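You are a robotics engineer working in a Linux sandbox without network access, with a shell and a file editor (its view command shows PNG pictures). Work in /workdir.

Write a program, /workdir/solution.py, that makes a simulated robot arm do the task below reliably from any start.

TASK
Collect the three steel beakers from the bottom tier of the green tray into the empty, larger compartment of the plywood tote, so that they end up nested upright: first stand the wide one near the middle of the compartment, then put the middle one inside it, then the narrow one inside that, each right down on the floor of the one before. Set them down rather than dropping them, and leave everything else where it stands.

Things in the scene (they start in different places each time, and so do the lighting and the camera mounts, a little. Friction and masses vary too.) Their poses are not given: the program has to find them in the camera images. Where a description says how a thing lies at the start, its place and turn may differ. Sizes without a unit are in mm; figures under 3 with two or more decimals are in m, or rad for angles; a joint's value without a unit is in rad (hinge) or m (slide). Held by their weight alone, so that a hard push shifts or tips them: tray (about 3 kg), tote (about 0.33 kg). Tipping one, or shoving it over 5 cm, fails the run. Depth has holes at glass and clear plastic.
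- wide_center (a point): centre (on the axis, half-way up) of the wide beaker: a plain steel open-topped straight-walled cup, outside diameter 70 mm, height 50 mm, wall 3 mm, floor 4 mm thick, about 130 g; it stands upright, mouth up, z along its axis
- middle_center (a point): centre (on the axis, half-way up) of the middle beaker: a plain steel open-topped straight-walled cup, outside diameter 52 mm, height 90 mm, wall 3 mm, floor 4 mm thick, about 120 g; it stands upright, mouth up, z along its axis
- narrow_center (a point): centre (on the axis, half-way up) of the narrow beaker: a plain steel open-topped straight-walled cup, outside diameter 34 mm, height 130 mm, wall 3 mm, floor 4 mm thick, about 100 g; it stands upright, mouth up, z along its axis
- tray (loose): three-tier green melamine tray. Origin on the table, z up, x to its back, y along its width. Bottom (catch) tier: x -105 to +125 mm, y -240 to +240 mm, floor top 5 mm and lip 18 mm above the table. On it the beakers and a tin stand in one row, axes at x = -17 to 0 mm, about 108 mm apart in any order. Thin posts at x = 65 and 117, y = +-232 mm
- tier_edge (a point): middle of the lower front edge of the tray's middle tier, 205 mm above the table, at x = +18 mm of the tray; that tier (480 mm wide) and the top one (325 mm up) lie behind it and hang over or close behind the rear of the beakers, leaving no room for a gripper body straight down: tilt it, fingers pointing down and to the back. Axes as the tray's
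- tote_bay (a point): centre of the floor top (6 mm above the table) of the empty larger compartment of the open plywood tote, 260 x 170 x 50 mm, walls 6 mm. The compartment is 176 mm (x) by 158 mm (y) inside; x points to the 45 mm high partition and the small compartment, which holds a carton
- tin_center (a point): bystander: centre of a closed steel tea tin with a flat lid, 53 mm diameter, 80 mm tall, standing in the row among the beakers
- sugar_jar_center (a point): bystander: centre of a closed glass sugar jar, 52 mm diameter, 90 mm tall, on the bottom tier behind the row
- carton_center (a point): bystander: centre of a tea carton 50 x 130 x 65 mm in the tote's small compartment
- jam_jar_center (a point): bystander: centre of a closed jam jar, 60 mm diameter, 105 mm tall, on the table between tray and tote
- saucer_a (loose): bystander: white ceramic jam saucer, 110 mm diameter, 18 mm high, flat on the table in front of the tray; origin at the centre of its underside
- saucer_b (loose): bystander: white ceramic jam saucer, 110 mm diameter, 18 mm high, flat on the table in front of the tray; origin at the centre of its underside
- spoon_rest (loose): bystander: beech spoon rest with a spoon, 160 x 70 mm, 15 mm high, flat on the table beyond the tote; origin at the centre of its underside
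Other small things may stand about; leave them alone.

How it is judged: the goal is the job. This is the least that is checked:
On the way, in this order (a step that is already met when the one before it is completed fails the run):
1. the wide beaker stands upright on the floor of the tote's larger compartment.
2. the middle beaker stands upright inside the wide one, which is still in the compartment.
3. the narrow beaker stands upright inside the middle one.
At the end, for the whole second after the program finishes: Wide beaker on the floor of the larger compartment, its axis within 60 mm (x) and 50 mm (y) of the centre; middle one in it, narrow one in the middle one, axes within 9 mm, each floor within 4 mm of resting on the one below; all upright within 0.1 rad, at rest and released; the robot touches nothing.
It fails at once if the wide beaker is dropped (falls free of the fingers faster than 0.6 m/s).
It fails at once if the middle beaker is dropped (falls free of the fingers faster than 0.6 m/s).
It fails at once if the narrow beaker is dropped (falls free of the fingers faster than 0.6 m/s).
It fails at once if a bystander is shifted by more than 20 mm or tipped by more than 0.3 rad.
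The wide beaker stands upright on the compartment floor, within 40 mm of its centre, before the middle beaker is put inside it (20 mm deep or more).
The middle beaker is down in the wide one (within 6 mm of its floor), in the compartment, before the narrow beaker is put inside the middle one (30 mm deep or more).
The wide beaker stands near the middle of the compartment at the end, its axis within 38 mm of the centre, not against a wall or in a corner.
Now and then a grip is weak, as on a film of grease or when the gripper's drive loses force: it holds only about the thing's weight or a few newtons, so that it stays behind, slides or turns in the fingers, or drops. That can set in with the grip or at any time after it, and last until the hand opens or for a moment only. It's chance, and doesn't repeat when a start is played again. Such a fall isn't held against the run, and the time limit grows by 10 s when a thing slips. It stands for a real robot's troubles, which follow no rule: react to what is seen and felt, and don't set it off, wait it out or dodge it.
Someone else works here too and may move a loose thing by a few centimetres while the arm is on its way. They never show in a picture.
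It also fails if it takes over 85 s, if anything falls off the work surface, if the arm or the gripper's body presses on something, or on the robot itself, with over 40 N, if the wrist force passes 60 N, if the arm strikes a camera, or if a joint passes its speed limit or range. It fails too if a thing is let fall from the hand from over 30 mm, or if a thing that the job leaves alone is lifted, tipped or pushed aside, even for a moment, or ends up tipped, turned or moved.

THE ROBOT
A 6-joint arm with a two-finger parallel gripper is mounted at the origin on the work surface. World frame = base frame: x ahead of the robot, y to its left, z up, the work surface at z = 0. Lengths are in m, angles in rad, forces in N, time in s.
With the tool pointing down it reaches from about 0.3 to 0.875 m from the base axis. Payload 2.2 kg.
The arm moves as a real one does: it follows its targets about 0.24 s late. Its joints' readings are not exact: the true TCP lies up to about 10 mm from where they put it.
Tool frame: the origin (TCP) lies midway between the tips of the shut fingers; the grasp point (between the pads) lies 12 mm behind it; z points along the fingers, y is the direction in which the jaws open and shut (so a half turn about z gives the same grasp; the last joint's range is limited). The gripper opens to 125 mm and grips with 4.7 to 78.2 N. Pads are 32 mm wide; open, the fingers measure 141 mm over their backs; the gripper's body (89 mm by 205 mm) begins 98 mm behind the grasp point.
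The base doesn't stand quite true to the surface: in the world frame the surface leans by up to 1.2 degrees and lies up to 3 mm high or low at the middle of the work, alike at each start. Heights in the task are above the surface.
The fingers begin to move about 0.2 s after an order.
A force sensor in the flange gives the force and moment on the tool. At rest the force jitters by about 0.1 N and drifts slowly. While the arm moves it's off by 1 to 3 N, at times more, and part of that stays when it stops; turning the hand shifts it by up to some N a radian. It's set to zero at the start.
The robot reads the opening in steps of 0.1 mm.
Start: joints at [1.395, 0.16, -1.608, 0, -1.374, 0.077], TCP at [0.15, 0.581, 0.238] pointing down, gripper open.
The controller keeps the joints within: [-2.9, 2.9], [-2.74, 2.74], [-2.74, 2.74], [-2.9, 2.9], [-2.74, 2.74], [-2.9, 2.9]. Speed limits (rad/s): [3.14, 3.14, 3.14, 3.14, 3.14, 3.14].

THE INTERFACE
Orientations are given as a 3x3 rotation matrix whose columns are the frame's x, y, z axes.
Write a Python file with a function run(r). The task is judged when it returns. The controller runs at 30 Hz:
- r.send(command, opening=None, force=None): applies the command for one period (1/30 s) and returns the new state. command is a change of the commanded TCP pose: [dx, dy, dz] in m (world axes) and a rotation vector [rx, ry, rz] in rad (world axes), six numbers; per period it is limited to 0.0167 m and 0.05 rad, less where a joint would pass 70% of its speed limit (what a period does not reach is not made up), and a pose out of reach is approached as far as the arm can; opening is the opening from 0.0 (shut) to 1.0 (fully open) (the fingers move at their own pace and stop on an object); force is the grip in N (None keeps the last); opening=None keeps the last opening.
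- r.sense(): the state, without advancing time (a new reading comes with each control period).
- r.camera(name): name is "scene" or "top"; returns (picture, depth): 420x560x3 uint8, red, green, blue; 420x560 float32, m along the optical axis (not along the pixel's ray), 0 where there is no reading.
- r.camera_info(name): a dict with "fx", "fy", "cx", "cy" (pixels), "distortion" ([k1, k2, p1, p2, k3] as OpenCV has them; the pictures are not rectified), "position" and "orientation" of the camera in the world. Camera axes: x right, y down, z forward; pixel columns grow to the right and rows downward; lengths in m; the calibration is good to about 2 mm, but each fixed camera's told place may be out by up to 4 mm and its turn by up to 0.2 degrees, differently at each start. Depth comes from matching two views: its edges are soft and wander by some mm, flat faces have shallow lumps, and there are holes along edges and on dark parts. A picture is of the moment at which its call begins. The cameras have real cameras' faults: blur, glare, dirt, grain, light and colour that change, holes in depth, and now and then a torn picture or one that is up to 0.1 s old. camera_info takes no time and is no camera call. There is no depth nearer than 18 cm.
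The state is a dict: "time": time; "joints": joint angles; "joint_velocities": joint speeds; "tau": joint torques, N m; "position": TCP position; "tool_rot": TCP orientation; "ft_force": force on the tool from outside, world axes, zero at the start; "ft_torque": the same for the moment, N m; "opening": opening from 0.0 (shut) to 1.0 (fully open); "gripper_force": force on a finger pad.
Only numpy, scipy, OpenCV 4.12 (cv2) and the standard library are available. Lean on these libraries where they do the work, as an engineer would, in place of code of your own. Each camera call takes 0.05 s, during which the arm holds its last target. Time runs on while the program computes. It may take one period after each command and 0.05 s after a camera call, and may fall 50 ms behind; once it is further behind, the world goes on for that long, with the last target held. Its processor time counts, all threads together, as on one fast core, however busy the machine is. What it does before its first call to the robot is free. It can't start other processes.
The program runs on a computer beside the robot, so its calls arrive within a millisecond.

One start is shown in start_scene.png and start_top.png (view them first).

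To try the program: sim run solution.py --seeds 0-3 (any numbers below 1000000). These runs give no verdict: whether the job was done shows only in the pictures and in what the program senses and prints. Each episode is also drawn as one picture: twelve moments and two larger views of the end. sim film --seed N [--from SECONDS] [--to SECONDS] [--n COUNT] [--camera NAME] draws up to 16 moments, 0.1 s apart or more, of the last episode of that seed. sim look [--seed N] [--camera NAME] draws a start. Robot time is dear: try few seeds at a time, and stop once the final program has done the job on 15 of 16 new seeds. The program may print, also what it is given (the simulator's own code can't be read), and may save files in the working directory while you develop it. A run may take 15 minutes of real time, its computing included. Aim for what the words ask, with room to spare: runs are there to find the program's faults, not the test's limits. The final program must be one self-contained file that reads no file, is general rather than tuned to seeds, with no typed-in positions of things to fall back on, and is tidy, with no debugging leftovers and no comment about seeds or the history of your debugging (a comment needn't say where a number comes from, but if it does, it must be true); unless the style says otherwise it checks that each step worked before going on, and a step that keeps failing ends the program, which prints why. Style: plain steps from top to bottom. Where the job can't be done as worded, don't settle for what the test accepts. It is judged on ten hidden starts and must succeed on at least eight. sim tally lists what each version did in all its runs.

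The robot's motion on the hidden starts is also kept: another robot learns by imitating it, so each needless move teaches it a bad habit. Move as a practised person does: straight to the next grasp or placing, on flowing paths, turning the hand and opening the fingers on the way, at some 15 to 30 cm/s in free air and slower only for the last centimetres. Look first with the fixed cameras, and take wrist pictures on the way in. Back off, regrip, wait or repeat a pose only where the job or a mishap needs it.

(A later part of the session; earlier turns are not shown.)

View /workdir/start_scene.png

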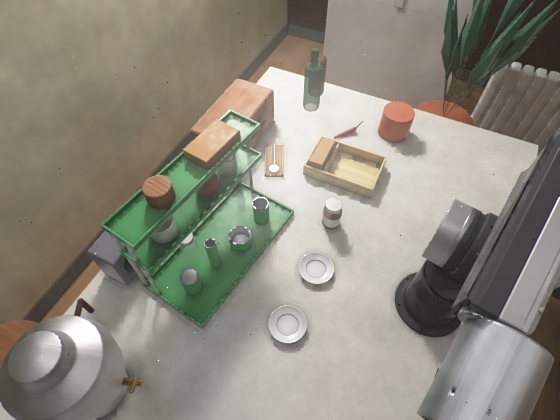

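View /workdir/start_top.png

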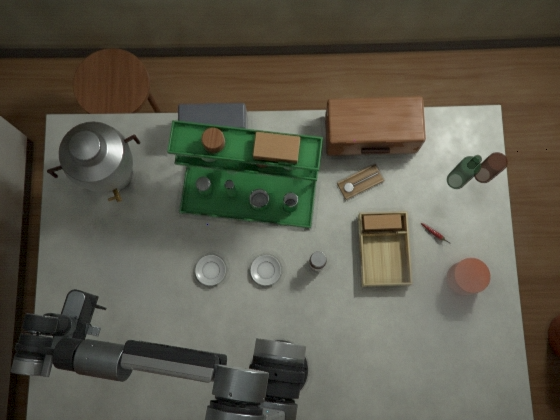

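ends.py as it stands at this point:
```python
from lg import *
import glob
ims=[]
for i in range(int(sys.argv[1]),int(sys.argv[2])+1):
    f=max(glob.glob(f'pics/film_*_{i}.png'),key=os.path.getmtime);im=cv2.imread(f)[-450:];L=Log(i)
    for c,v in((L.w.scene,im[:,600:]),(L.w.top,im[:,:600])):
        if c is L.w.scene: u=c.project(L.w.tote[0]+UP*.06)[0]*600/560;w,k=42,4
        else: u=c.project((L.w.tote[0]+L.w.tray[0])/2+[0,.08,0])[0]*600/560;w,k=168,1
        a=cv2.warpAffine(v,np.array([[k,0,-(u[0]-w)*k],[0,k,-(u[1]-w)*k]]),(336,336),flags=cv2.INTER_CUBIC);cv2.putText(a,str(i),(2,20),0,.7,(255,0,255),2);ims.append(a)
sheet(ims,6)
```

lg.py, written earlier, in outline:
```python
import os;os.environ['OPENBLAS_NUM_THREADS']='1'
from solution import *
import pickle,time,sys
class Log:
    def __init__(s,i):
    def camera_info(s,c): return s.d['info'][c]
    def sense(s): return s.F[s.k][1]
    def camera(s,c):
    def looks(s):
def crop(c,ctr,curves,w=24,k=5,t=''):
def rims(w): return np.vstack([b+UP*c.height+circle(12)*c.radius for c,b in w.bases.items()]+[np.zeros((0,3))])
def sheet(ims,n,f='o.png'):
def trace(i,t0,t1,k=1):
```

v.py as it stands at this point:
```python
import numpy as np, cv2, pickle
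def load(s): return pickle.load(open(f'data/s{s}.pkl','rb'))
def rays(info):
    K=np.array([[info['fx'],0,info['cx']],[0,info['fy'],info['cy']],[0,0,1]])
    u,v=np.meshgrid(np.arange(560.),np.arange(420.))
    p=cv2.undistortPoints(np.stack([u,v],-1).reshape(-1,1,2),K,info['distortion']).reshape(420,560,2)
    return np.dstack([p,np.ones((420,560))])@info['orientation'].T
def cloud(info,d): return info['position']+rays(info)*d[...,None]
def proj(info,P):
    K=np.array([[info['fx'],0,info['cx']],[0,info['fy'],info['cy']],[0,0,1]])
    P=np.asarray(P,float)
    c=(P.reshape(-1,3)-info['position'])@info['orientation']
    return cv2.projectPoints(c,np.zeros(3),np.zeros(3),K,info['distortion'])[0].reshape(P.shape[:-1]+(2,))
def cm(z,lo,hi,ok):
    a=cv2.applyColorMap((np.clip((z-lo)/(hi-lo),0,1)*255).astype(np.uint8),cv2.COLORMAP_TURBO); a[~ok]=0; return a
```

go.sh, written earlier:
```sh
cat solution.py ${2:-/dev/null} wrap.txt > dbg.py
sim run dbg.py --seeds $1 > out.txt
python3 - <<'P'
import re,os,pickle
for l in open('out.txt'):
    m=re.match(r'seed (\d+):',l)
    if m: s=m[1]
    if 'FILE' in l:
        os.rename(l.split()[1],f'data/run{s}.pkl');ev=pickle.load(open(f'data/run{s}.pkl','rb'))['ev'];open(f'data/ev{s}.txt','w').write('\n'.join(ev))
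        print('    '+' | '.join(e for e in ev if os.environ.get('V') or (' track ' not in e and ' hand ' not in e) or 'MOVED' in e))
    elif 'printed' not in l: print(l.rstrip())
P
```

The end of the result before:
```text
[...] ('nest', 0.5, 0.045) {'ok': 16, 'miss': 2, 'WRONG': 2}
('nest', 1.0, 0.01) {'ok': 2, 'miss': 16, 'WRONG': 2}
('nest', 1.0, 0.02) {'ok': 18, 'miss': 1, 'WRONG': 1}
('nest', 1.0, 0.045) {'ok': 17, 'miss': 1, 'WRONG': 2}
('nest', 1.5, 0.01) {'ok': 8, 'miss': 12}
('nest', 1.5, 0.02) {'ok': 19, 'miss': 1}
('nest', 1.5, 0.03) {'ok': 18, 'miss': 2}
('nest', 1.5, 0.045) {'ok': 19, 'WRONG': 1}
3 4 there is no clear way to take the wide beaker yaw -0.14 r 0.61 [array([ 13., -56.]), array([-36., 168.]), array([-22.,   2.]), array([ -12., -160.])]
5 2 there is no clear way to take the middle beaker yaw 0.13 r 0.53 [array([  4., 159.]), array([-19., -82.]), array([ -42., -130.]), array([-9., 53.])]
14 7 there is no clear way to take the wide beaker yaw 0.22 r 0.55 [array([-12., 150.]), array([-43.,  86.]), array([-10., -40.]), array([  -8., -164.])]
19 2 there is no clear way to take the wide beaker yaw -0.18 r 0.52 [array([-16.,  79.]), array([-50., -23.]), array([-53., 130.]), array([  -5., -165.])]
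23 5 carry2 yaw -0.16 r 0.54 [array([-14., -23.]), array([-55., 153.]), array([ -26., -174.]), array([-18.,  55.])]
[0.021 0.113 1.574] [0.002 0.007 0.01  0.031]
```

```bash
cd /workdir; sh go.sh 10-11 injA.txt; grep -h '\*' data/ev10.txt | cut -d' ' -f3- | tr '\n' '|'
cat > injB.txt <<'E'

# fault injection: let a beaker go during the carry
_carry=carry;_send=Arm.send;_J={}
def carry(w,a,can,g,h):
    k=int(abs(w.top.position[0])*1e6)
    if can==(MIDDLE,NARROW)[k%2] and not _J: _J['t']=a.state['time']+(.55,1.2)[k//2%2]
    return _carry(w,a,can,g,h)
def _s(a,p):
    g=a.gap
    if _J and 0<a.state['time']-_J['t']<.25: a.gap=_J.setdefault('g',a.opening()+.004)
    _send(a,p);a.gap=g
Arm.send=_s
E
sh go.sh 12-14 injB.txt
```

```text
seed 10: ran (48.18 s, 0.49 s of it while the program computed)
  peaks (forces smoothed over 0.04 s; joint_speed as a share of its limit): {'wrist_N': 22.59, 'joint_speed': 0.31}
    Stopped: the narrow beaker is not seen standing where it was set down.
    2.56 track wide -1.5 [4.2 1.2] 3.2 [30.7 -8.2] MOVED | 2.69 TRAY [-4.9 -0.2  0. ] | 4.22 REACH True gap 96.0 F 0.0 | 4.59 GRIP True gap 69.2 F 20.0 | 6.49 TOTE [-28.  32.   0.] | 7.76 CARRY True gap 68.7 F 20.0 | 8.66 LOWER 2.2 gap 68.7 F 20.0 | 11.26 track midd -1.4 [4.2 4.2] 3.3 [ 8.6 30.4] MOVED | 11.39 TRAY [3.9 3.  0. ] | 12.43 REACH True gap 78.1 F 0.0 | 12.79 GRIP True gap 50.7 F 20.0 | 16.09 CARRY True gap 50.7 F 20.0 | 17.16 LOWER 44.3 gap 50.7 F 20.0 | 18.69 CAUGHT_SIDE [832.5 554.   -0. ] gap 50.7 F 20.0 | 22.02 LOWER 1.7 gap 50.7 F 19.9 | 25.26 track narr -2.2 [-4.2  4.2] 3.2 [ -8.2 -40.2] MOVED | 25.36 TRAY [ 0.5 -1.9  0. ] | 26.43 REACH True gap 60.0 F 0.0 | 26.79 GRIP True gap 33.5 F 20.0 | 30.69 CARRY True gap 33.5 F 20.0 | 31.96 LOWER 85.0 gap 33.3 F 19.8 | 33.49 CAUGHT_SIDE [-221.3 -975.2    0. ] gap 33.1 F 19.8 | 36.06 LOWER 82.9 gap 32.6 F 19.9 | 37.59 CAUGHT_SIDE [148. 989.  -0.] gap 32.6 F 19.9 | 40.09 LOWER 83.0 gap 32.5 F 20.0 | 41.62 CAUGHT_SIDE [-806.8 -590.9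    0. ] gap 32.5 F 20.0 | 45.26 LOWER -9.2 gap 32.5 F 20.0
seed 11: ran (35.99 s, 0.51 s of it while the program computed)
  peaks (forces smoothed over 0.04 s; joint_speed as a share of its limit): {'wrist_N': 19.32, 'joint_speed': 0.35}
    The three beakers stand nested in the tote.
    2.31 track wide -1.5 [ 4.2 -4.2] 2.8 [ 24.6 -19.8] MOVED | 2.44 TRAY [0.5 2.8 0. ] | 3.98 REACH True gap 96.0 F 0.0 | 4.34 GRIP True gap 70.4 F 20.0 | 6.78 TOTE [-28.  32.   0.] | 8.04 CARRY True gap 69.4 F 20.0 | 8.91 LOWER 3.3 gap 69.4 F 20.0 | 11.28 track midd -0.9 [-4.2  4.2] 2.6 [19.8 24.2] MOVED | 11.41 TRAY [-1.8 -0.2  0. ] | 12.44 REACH True gap 78.1 F 0.0 | 12.81 GRIP True gap 52.0 F 20.0 | 15.88 CARRY True gap 52.0 F 20.0 | 16.98 LOWER 42.6 gap 52.0 F 20.0 | 18.51 CAUGHT_SIDE [820.3 571.9  -0. ] gap 52.0 F 20.0 | 21.94 LOWER -0.5 gap 52.0 F 20.0 | 25.21 track narr -2.2 [4.2 4.2] 2.7 [-23.8 -33.9] MOVED | 25.31 TRAY [ 1.  -0.4  0. ] | 26.38 REACH True gap 60.0 F 0.0 | 26.74 GRIP True gap 33.9 F 20.0 | 30.68 CARRY True gap 33.9 F 20.0 | 33.34 LOWER 0.5 gap 33.8 F 20.0 | 34.61 track narr* 0.0 [-1.8 -3.8] 1.3 [-9.4 14.1] MOVED
seed 10 drawn, picture: /workdir/pics/film_57_10.png
seed 11 drawn, picture: /workdir/pics/film_57_11.png
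2 run
wide* 0.8 [-1.1  0.7] 0.8 [-1.1  1.1] |wide* 0.8 [-1.1  1.1] 0.8 [-1.1  1.1] |wide* 2.8 [ 0.4 -0.4] |wide* 0.8 [0.  1.1] 0.8 [0.  1.1] |wide* 1.9 [-0.4  1.9] |wide* 1.8 [ 0.7 -0.3] 1.7 [ 0.7 -0.3] |wide* 1.2 [ 1.5 -1.5] 1.2 [ 1.5 -1.5] |midd* 2.2 [-1.1  4.2] 2.5 [-1.1  6.5] |midd* 2.9 [-1.1  4.2] 3.1 [-1.1  6.5] |midd* 2.6 [-1.1  4.2] 2.9 [-1.1  6.5] |midd* 0.7 [-1.8  4.2] 0.9 [-1.4  6.3] |midd* 2.1 [-0.4  4.2] 2.4 [-1.5  6.8] |midd* 0.7 [1.2 4.2] 0.8 [-3.4  6.3] |midd* 2.0 [-2.3  4.2] 2.1 [-1.9  4.9] |midd* 2.1 [-3.4  3.8] 2.1 [-3.8  3.8] |midd* 2.0 [-4.2  2.3] 2.0 [-4.6  2.3] |narr* -0.5 [4.2 0.3] 0.1 [-37.9 -57.6] |seed 12: ran (35.11 s, 0.62 s of it while the program computed)
  peaks (forces smoothed over 0.04 s; joint_speed as a share of its limit): {'wrist_N': 9.47, 'joint_speed': 0.36}
    The wide beaker slipped from the fingers; looking for it.
    The wide beaker slipped from the fingers; looking for it.
    The narrow beaker slipped from the fingers; looking for it.
    Stopped: the narrow beaker was lost and is not standing anywhere near.
    3.12 REACH True gap 96.0 F 0.0 | 3.49 GRIP True gap 68.7 F 20.0 | 4.26 CARRY False gap 0.9 F 0.0 | 5.64 RECOVER None gap 0.5 F 0.0 | 7.21 REACH True gap 96.0 F 0.0 | 7.58 GRIP True gap 68.7 F 20.0 | 8.31 CARRY False gap 1.7 F 0.0 | 9.64 RECOVER None gap 0.5 F 0.0 | 11.23 REACH True gap 96.0 F 0.0 | 11.60 GRIP True gap 68.7 F 20.0 | 15.80 CARRY True gap 68.7 F 20.0 | 16.80 LOWER 0.5 gap 68.7 F 20.0 | 20.67 REACH True gap 78.1 F 0.0 | 21.03 GRIP True gap 50.9 F 20.0 | 24.27 CARRY True gap 50.9 F 20.0 | 25.83 LOWER 1.1 gap 50.9 F 20.0 | 29.73 REACH True gap 60.0 F 0.0 | 30.10 GRIP True gap 33.5 F 20.0 | 31.40 CARRY False gap 0.8 F 0.0
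seed 13: ran (27.46 s, 0.54 s of it while the program computed)
  peaks (forces smoothed over 0.04 s; joint_speed as a share of its limit): {'wrist_N': 7.02, 'joint_speed': 0.36}
    The narrow beaker slipped from the fingers; looking for it.
    Stopped: the narrow beaker was lost and is not standing anywhere near.
    4.01 REACH True gap 96.0 F 0.0 | 4.38 GRIP True gap 68.7 F 20.0 | 7.81 CARRY True gap 68.7 F 20.0 | 8.88 LOWER -0.5 gap 68.7 F 20.0 | 13.01 REACH True gap 78.1 F 0.0 | 13.38 GRIP True gap 52.3 F 20.0 | 16.98 CARRY True gap 52.3 F 20.0 | 18.64 LOWER -0.3 gap 52.3 F 20.0 | 21.31 REACH True gap 60.0 F 0.0 | 21.68 GRIP True gap 33.1 F 20.0 | 23.68 CARRY False gap 0.5 F 0.0
seed 14: ran (17.96 s, 0.44 s of it while the program computed)
  peaks (forces smoothed over 0.04 s; joint_speed as a share of its limit): {'wrist_N': 7.02, 'joint_speed': 0.3}
    The middle beaker slipped from the fingers; looking for it.
    Stopped: the middle beaker was lost and is not standing anywhere near.
    3.59 REACH True gap 96.0 F 0.0 | 3.96 GRIP True gap 69.5 F 20.0 | 7.79 CARRY True gap 69.5 F 20.0 | 8.76 LOWER 0.9 gap 69.5 F 20.0 | 11.93 REACH True gap 78.1 F 0.0 | 12.29 GRIP True gap 52.3 F 20.0 | 14.26 CARRY False gap 1.5 F 0.0
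seed 12 drawn, picture: /workdir/pics/film_60_12.png
seed 13 drawn, picture: /workdir/pics/film_60_13.png
seed 14 drawn, picture: /workdir/pics/film_60_14.png
3 run
```

```bash
cd /workdir; python3 ends.py 10 14; cp o.png o2.png; grep -h '\*' data/ev11.txt | cut -d' ' -f3- | tr '\n' '|'; python3 -c "
from lg import *
trace(10,31.3,33.5,2);trace(10,16.6,18.7,3);trace(11,31.2,31.9,2)
ims=[]
for i,t0 in((10,30),(11,30)):
  L=Log(i);w=L.w
  for t in L.looks():
    if t>t0:
        for c in w.cameras: ims.append(crop(c,w.tote[0]+UP*.12,rims(w),30,4,t='%.1f'%t))
for i in(12,13,14):
  L=Log(i);w=L.w;list(L.looks());from v import cm
  for c in w.cameras: ims.append(crop(c,np.array([.47,(.2,-.2,-.2)[i-12],0]),[],60,2))
  c=w.scene;c.picture=np.float32(cm((c.position+(c.rays*c.depth[...,None])@c.axes.T)[...,2],-.01,.1,c.depth>0)[...,::-1]);ims.append(crop(c,np.array([.47,(.2,-.2,-.2)[i-12],0]),[],60,2))
sheet(ims,7)"
```

View /workdir/o.png

View /workdir/o2.png

```text
wide* -0.1 [ 2.2 -0.4] -0.1 [ 2.6 -0.4] |wide* 0.0 [ 2.2 -0.4] 0.0 [ 2.6 -0.4] |wide* 1.1 [4.2 0.4] 1.0 [4.6 0.4] |wide* 0.0 [ 2.2 -0.4] 0.0 [ 2.6 -0.4] |wide* 1.1 [4.2 0. ] 1.1 [4.2 0. ] |wide* 1.7 [4.2 0.4] 1.7 [4.6 0.4] |wide* 1.5 [4.2 0.4] 1.5 [4.6 0.4] |midd* 2.0 [4.2 4.2] 2.2 [4.6 5.7] |midd* 1.9 [4.2 4.2] 2.1 [4.6 5.3] |midd* 0.2 [4.2 4.2] 0.3 [3.8 6.1] |midd* 0.2 [3.8 4.2] 0.2 [4.6 4.6] |midd* 1.1 [4.2 4.2] 1.1 [4.6 4.2] |midd* 0.8 [4.2 4.2] 1.0 [5.  6.4] |narr* 0.0 [-1.8 -3.8] 1.3 [-9.4 14.1] MOVED|seed 10
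31.32 [ 410.5 -401.6  214.9] [ 1.4 -0.9 19. ] [2.5 0.6 8.7] [-18.   -0.7  -3.1] 33.5 20.0
31.39 [ 412.6 -403.9  214.1] [ 3.5 -3.2 -4.7] [ 3.9  2.6 12.1] [-17.8 -44.6   4.7] 33.4 20.0
31.46 [ 410.8 -402.7  208.9] [ 1.7 -2.  -5.9] [ 3.3  0.7 -1.5] [24.9 72.2 -2.7] 33.4 19.9
31.52 [ 408.7 -398.2  205.8] [-0.4  2.5 -9. ] [ 2.   3.2 -4.4] [ 70.2 101.3  18.4] 33.3 19.8
31.59 [ 409.3 -400.5  209.9] [ 0.2  0.2 -4.9] [ 3.  -0.1  0.3] [ 9.1 72.4 -8.9] 33.4 19.8
31.66 [ 409.4 -400.5  211.9] [ 0.3  0.2 -0.4] [ 3.8  1.4 -1. ] [26.7 69.5  0.7] 33.4 19.8
31.73 [ 409.1 -400.1  212.6] [-0.   0.6  5.4] [ 3.6  1.7 -1.4] [30.3 79.5  0.9] 33.4 19.8
31.79 [ 409.3 -400.4  213. ] [ 0.2  0.3 10.7] [ 3.7  1.  -0.4] [23.5 68.5  1.4] 33.4 19.8
31.86 [ 409.6 -400.9  212.7] [ 0.5 -0.2 15.4] [3.3 2.3 1. ] [31.2 69.1  4.4] 33.4 19.8
31.93 [ 410.9 -402.8  211.8] [ 1.8 -2.1 -4.7] [3.3 1.5 6.5] [15.7 16.1  5.3] 33.3 19.7
31.99 [ 410.9 -402.7  209.6] [ 1.8 -2.  -2.5] [4.4 0.3 3.7] [-6.6 29.5  0. ] 33.1 19.8
32.06 [ 409.6 -400.5  208.3] [ 0.5  0.2 -3.8] [ 3.4  1.7 -2. ] [30.3 54.7  5.2] 33.1 19.8
32.12 [ 409.  -399.5  208.5] [-0.1  1.1 -3.6] [ 3.   1.7 -1.5] [33.6 77.6  4.1] 33.1 19.8
32.19 [ 408.9 -399.8  209.3] [-0.2  0.9 -2.8] [ 3.7  0.3 -1.2] [22.8 68.   1. ] 33.1 19.8
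32.26 [ 408.7 -399.6  209.8] [-0.4  1.1 -2.3] [ 3.4  0.5 -1.7] [27.  72.6  2. ] 33.1 19.8
32.33 [ 408.8 -399.8  210.5] [-0.3  0.9 -1.6] [ 3.5  0.6 -1.1] [22.8 77.8  0.1] 33.1 19.8
32.39 [ 408.9 -400.1  211.1] [-0.2  0.6 -1. ] [ 3.1  0.8 -1.1] [25.6 76.9 -0.7] 33.1 19.8
32.46 [ 409.  -400.2  211.5] [-0.1  0.5 -0.6] [ 3.3  0.8 -1.5] [27.  76.8  0.5] 33.1 19.8
32.52 [ 409.1 -400.3  211.7] [-0.   0.4 -0.4] [ 2.8  1.  -1.1] [27.2 78.4  0.9] 33.1 19.8
32.59 [ 409.1 -400.3  211.8] [-0.   0.4 -0.2] [ 3.2  1.2 -1.5] [27.7 78.2 -0.4] 33.1 19.8
32.66 [ 409.2 -400.4  212. ] [ 0.   0.3 -0.1] [ 3.   1.1 -1.1] [26.5 77.9 -0.1] 33.1 19.8
32.73 [ 409.2 -400.4  212.1] [ 0.1  0.3 -0. ] [ 2.7  1.  -0.8] [26.9 78.3  0.2] 33.1 19.8
32.79 [ 409.2 -400.5  212.2] [ 0.1  0.2 -3.9] [ 2.9  1.5 -1. ] [26.8 77.5 -0.1] 33.1 19.8
32.86 [ 409.  -400.3  212.4] [-0.1  0.4 -3.7] [ 3.   0.8 -1.4] [28.7 81.  -0.1] 33.1 19.8
32.92 [ 409.  -400.2  213.6] [-0.1  0.5 -2.5] [ 3.   1.3 -1. ] [29.3 81.7  0.6] 33.1 19.8
32.99 [ 409.4 -400.7  215.2] [ 0.3 -0.  -0.9] [ 3.6  0.8 -0.7] [27.6 75.2 -0.7] 33.1 19.8
33.06 [ 409.3 -400.8  215.9] [ 0.2 -0.1 -0.2] [ 2.8  0.7 -1.5] [25.7 84.  -1.5] 33.1 19.8
33.12 [ 409.1 -400.5  215.8] [ 0.   0.2 -0.2] [ 3.   0.9 -1.6] [28.5 86.8  0.6] 33.1 19.8
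33.19 [ 409.1 -400.4  215.9] [-0.   0.3 -0.2] [ 3.   0.5 -1.7] [28.4 86.8  0.2] 33.1 19.8
33.26 [ 409.1 -400.5  216. ] [-0.   0.2 -0.1] [ 2.9  0.7 -1.4] [27.8 86.  -0.9] 33.1 19.8
33.33 [ 409.1 -400.5  216.1] [ 0.   0.2 -0. ] [ 2.7  0.7 -1.3] [26.8 85.4 -0.3] 33.1 19.8
33.39 [ 409.1 -400.5  216.1] [0.  0.2 0. ] [ 2.6  0.9 -1.2] [28.1 85.8 -1.1] 33.1 19.8
33.46 [ 409.1 -400.5  216.1] [0.  0.2 0. ] [ 2.9  1.  -1.5] [27.4 86.8 -0.7] 33.1 19.8
seed 10
16.62 [ 420.6 -395.1  136.9] [ 0.5  0.1 17.7] [ 3.2  1.3 -0.5] [26.5 87.  -0.1] 50.7 20.0
16.73 [ 421.2 -395.7  130.1] [ 1.1 -0.5 18.5] [ 1.9  4.7 13.9] [ 55.5 -62.4  21.1] 50.7 20.1
16.82 [ 425.6 -400.2  129.7] [ 5.4 -5.  -0.3] [ 1.6  3.7 24. ] [  53.  -204.    50.4] 50.7 20.1
16.93 [ 424.7 -400.1  129.8] [ 4.6 -4.9 -0.2] [ 3.2  0.9 12.5] [-34.1 -88.3  -9. ] 50.7 20.0
17.02 [ 423.  -398.5  130.1] [ 2.9 -3.3  0.2] [3.8 0.5 5.3] [-19.9 -11.9 -10.8] 50.7 20.0
17.12 [ 422.  -397.4  130.2] [ 1.9 -2.2  2.7] [3.2 0.  3.7] [-9.2  6.8 -8.2] 50.7 20.0
17.23 [ 421.9 -397.2  130.2] [ 1.7 -2.   3.1] [ 3.9 -0.2  4.1] [-14.8 -11.2  -9.4] 50.7 20.0
17.32 [ 421.8 -397.1  130.2] [ 1.7 -1.9  3.1] [ 4.  -0.6  4.6] [-15.9 -15.3  -9.3] 50.7 20.0
17.43 [ 421.9 -397.1  130.2] [ 1.8 -1.9  3.1] [ 3.7 -0.5  7.2] [-12.7 -33.5  -5.4] 50.7 20.0
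17.52 [ 421.9 -397.2  130.1] [ 1.8 -2.   3.1] [3.6 0.2 7.7] [ -9.4 -38.2  -5. ] 50.7 20.0
17.62 [ 422.  -397.1  130.2] [ 1.8 -2.   3.1] [3.4 0.3 8. ] [ -8.7 -41.1  -4.6] 50.7 20.0
17.73 [ 421.9 -397.2  130.1] [ 1.8 -2.   3.1] [3.2 0.5 8.1] [ -8.3 -40.9  -3.4] 50.7 20.0
17.82 [ 421.9 -397.2  130.1] [ 1.8 -2.   3.1] [3.1 0.4 8. ] [ -8.7 -40.9  -3.9] 50.7 20.0
17.93 [ 422.  -397.2  130.1] [ 1.8 -2.   3.1] [3.4 0.3 8.1] [ -8.6 -40.8  -4.3] 50.7 20.0
18.02 [ 422.  -397.2  130.1] [ 1.8 -2.  -0.9] [3.5 0.4 8.2] [ -7.8 -40.7  -3.6] 50.7 20.0
18.12 [ 421.5 -396.7  130.2] [ 1.3 -1.5 -0.9] [ 4.3 -0.3  5.4] [-21.5 -34.8  -9.6] 50.7 20.0
18.23 [ 420.6 -395.9  130.3] [ 0.5 -0.7 -0.8] [ 4.1 -0.5  3.7] [-14.9   0.9  -8.6] 50.7 20.0
18.32 [ 420.1 -395.2  130.3] [-0.  -0.  -0.8] [4.2 0.2 3.5] [-9.3 13.5 -8.3] 50.7 20.0
18.43 [ 419.8 -394.9  130.3] [-0.3  0.3 -0.8] [3.9 0.1 3.1] [-5.4 22.6 -6.6] 50.7 20.0
18.52 [ 419.7 -394.7  130.3] [-0.4  0.5 -0.8] [3.9 0.  2.1] [-1.7 29.7 -5. ] 50.7 20.0
18.62 [ 419.6 -394.6  130.3] [-0.5  0.6 -0.8] [3.7 0.2 2.2] [ 2.  35.4 -4.2] 50.7 20.0
seed 11
31.24 [ 301.3 -373.5  218.4] [ 0.6  0.1 17.5] [-3.   4.1 -2.5] [46.  71.8  0.5] 33.9 20.0
31.31 [ 301.3 -373.6  213.4] [ 0.6 -0.  17.5] [-7.7  9.3  5.3] [10.4  3.4 10.5] 33.9 20.0
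31.38 [ 303.4 -376.7  213. ] [ 2.8 -3.1 -4.5] [-2.9  5.2  9.2] [ -8.7 -22.4  11.2] 33.9 19.9
31.44 [ 303.8 -378.   211.6] [ 3.1 -4.4 -1.9] [-3.   2.   7.5] [-55.8  -7.4  -9.2] 33.8 20.0
31.51 [ 301.8 -374.   208. ] [ 1.2 -0.4 -5.5] [-0.5  4.6 -3.5] [41.3 32.8 11.7] 33.8 20.0
31.57 [ 300.1 -372.2  207.1] [-0.5  1.3 -6.4] [-4.   3.9 -3.9] [53.5 84.5  0.1] 33.8 20.0
31.64 [ 301.2 -373.2  210. ] [ 0.6  0.4 -1. ] [-1.7  3.4 -1.8] [33.6 53.7  0.8] 33.8 20.0
31.71 [ 301.1 -373.4  211.3] [0.5 0.1 5.4] [-2.6  3.7 -2.2] [38.8 67.6  0. ] 33.8 20.0
31.77 [ 301.2 -373.5  211.5] [ 0.5  0.1 10.5] [-2.3  3.5 -2.4] [37.9 62.4  2. ] 33.8 20.0
31.84 [ 301.3 -373.8  210.9] [ 0.7 -0.2 15. ] [-2.5  4.3 -1.7] [46.1 68.4  3. ] 33.8 20.0
```

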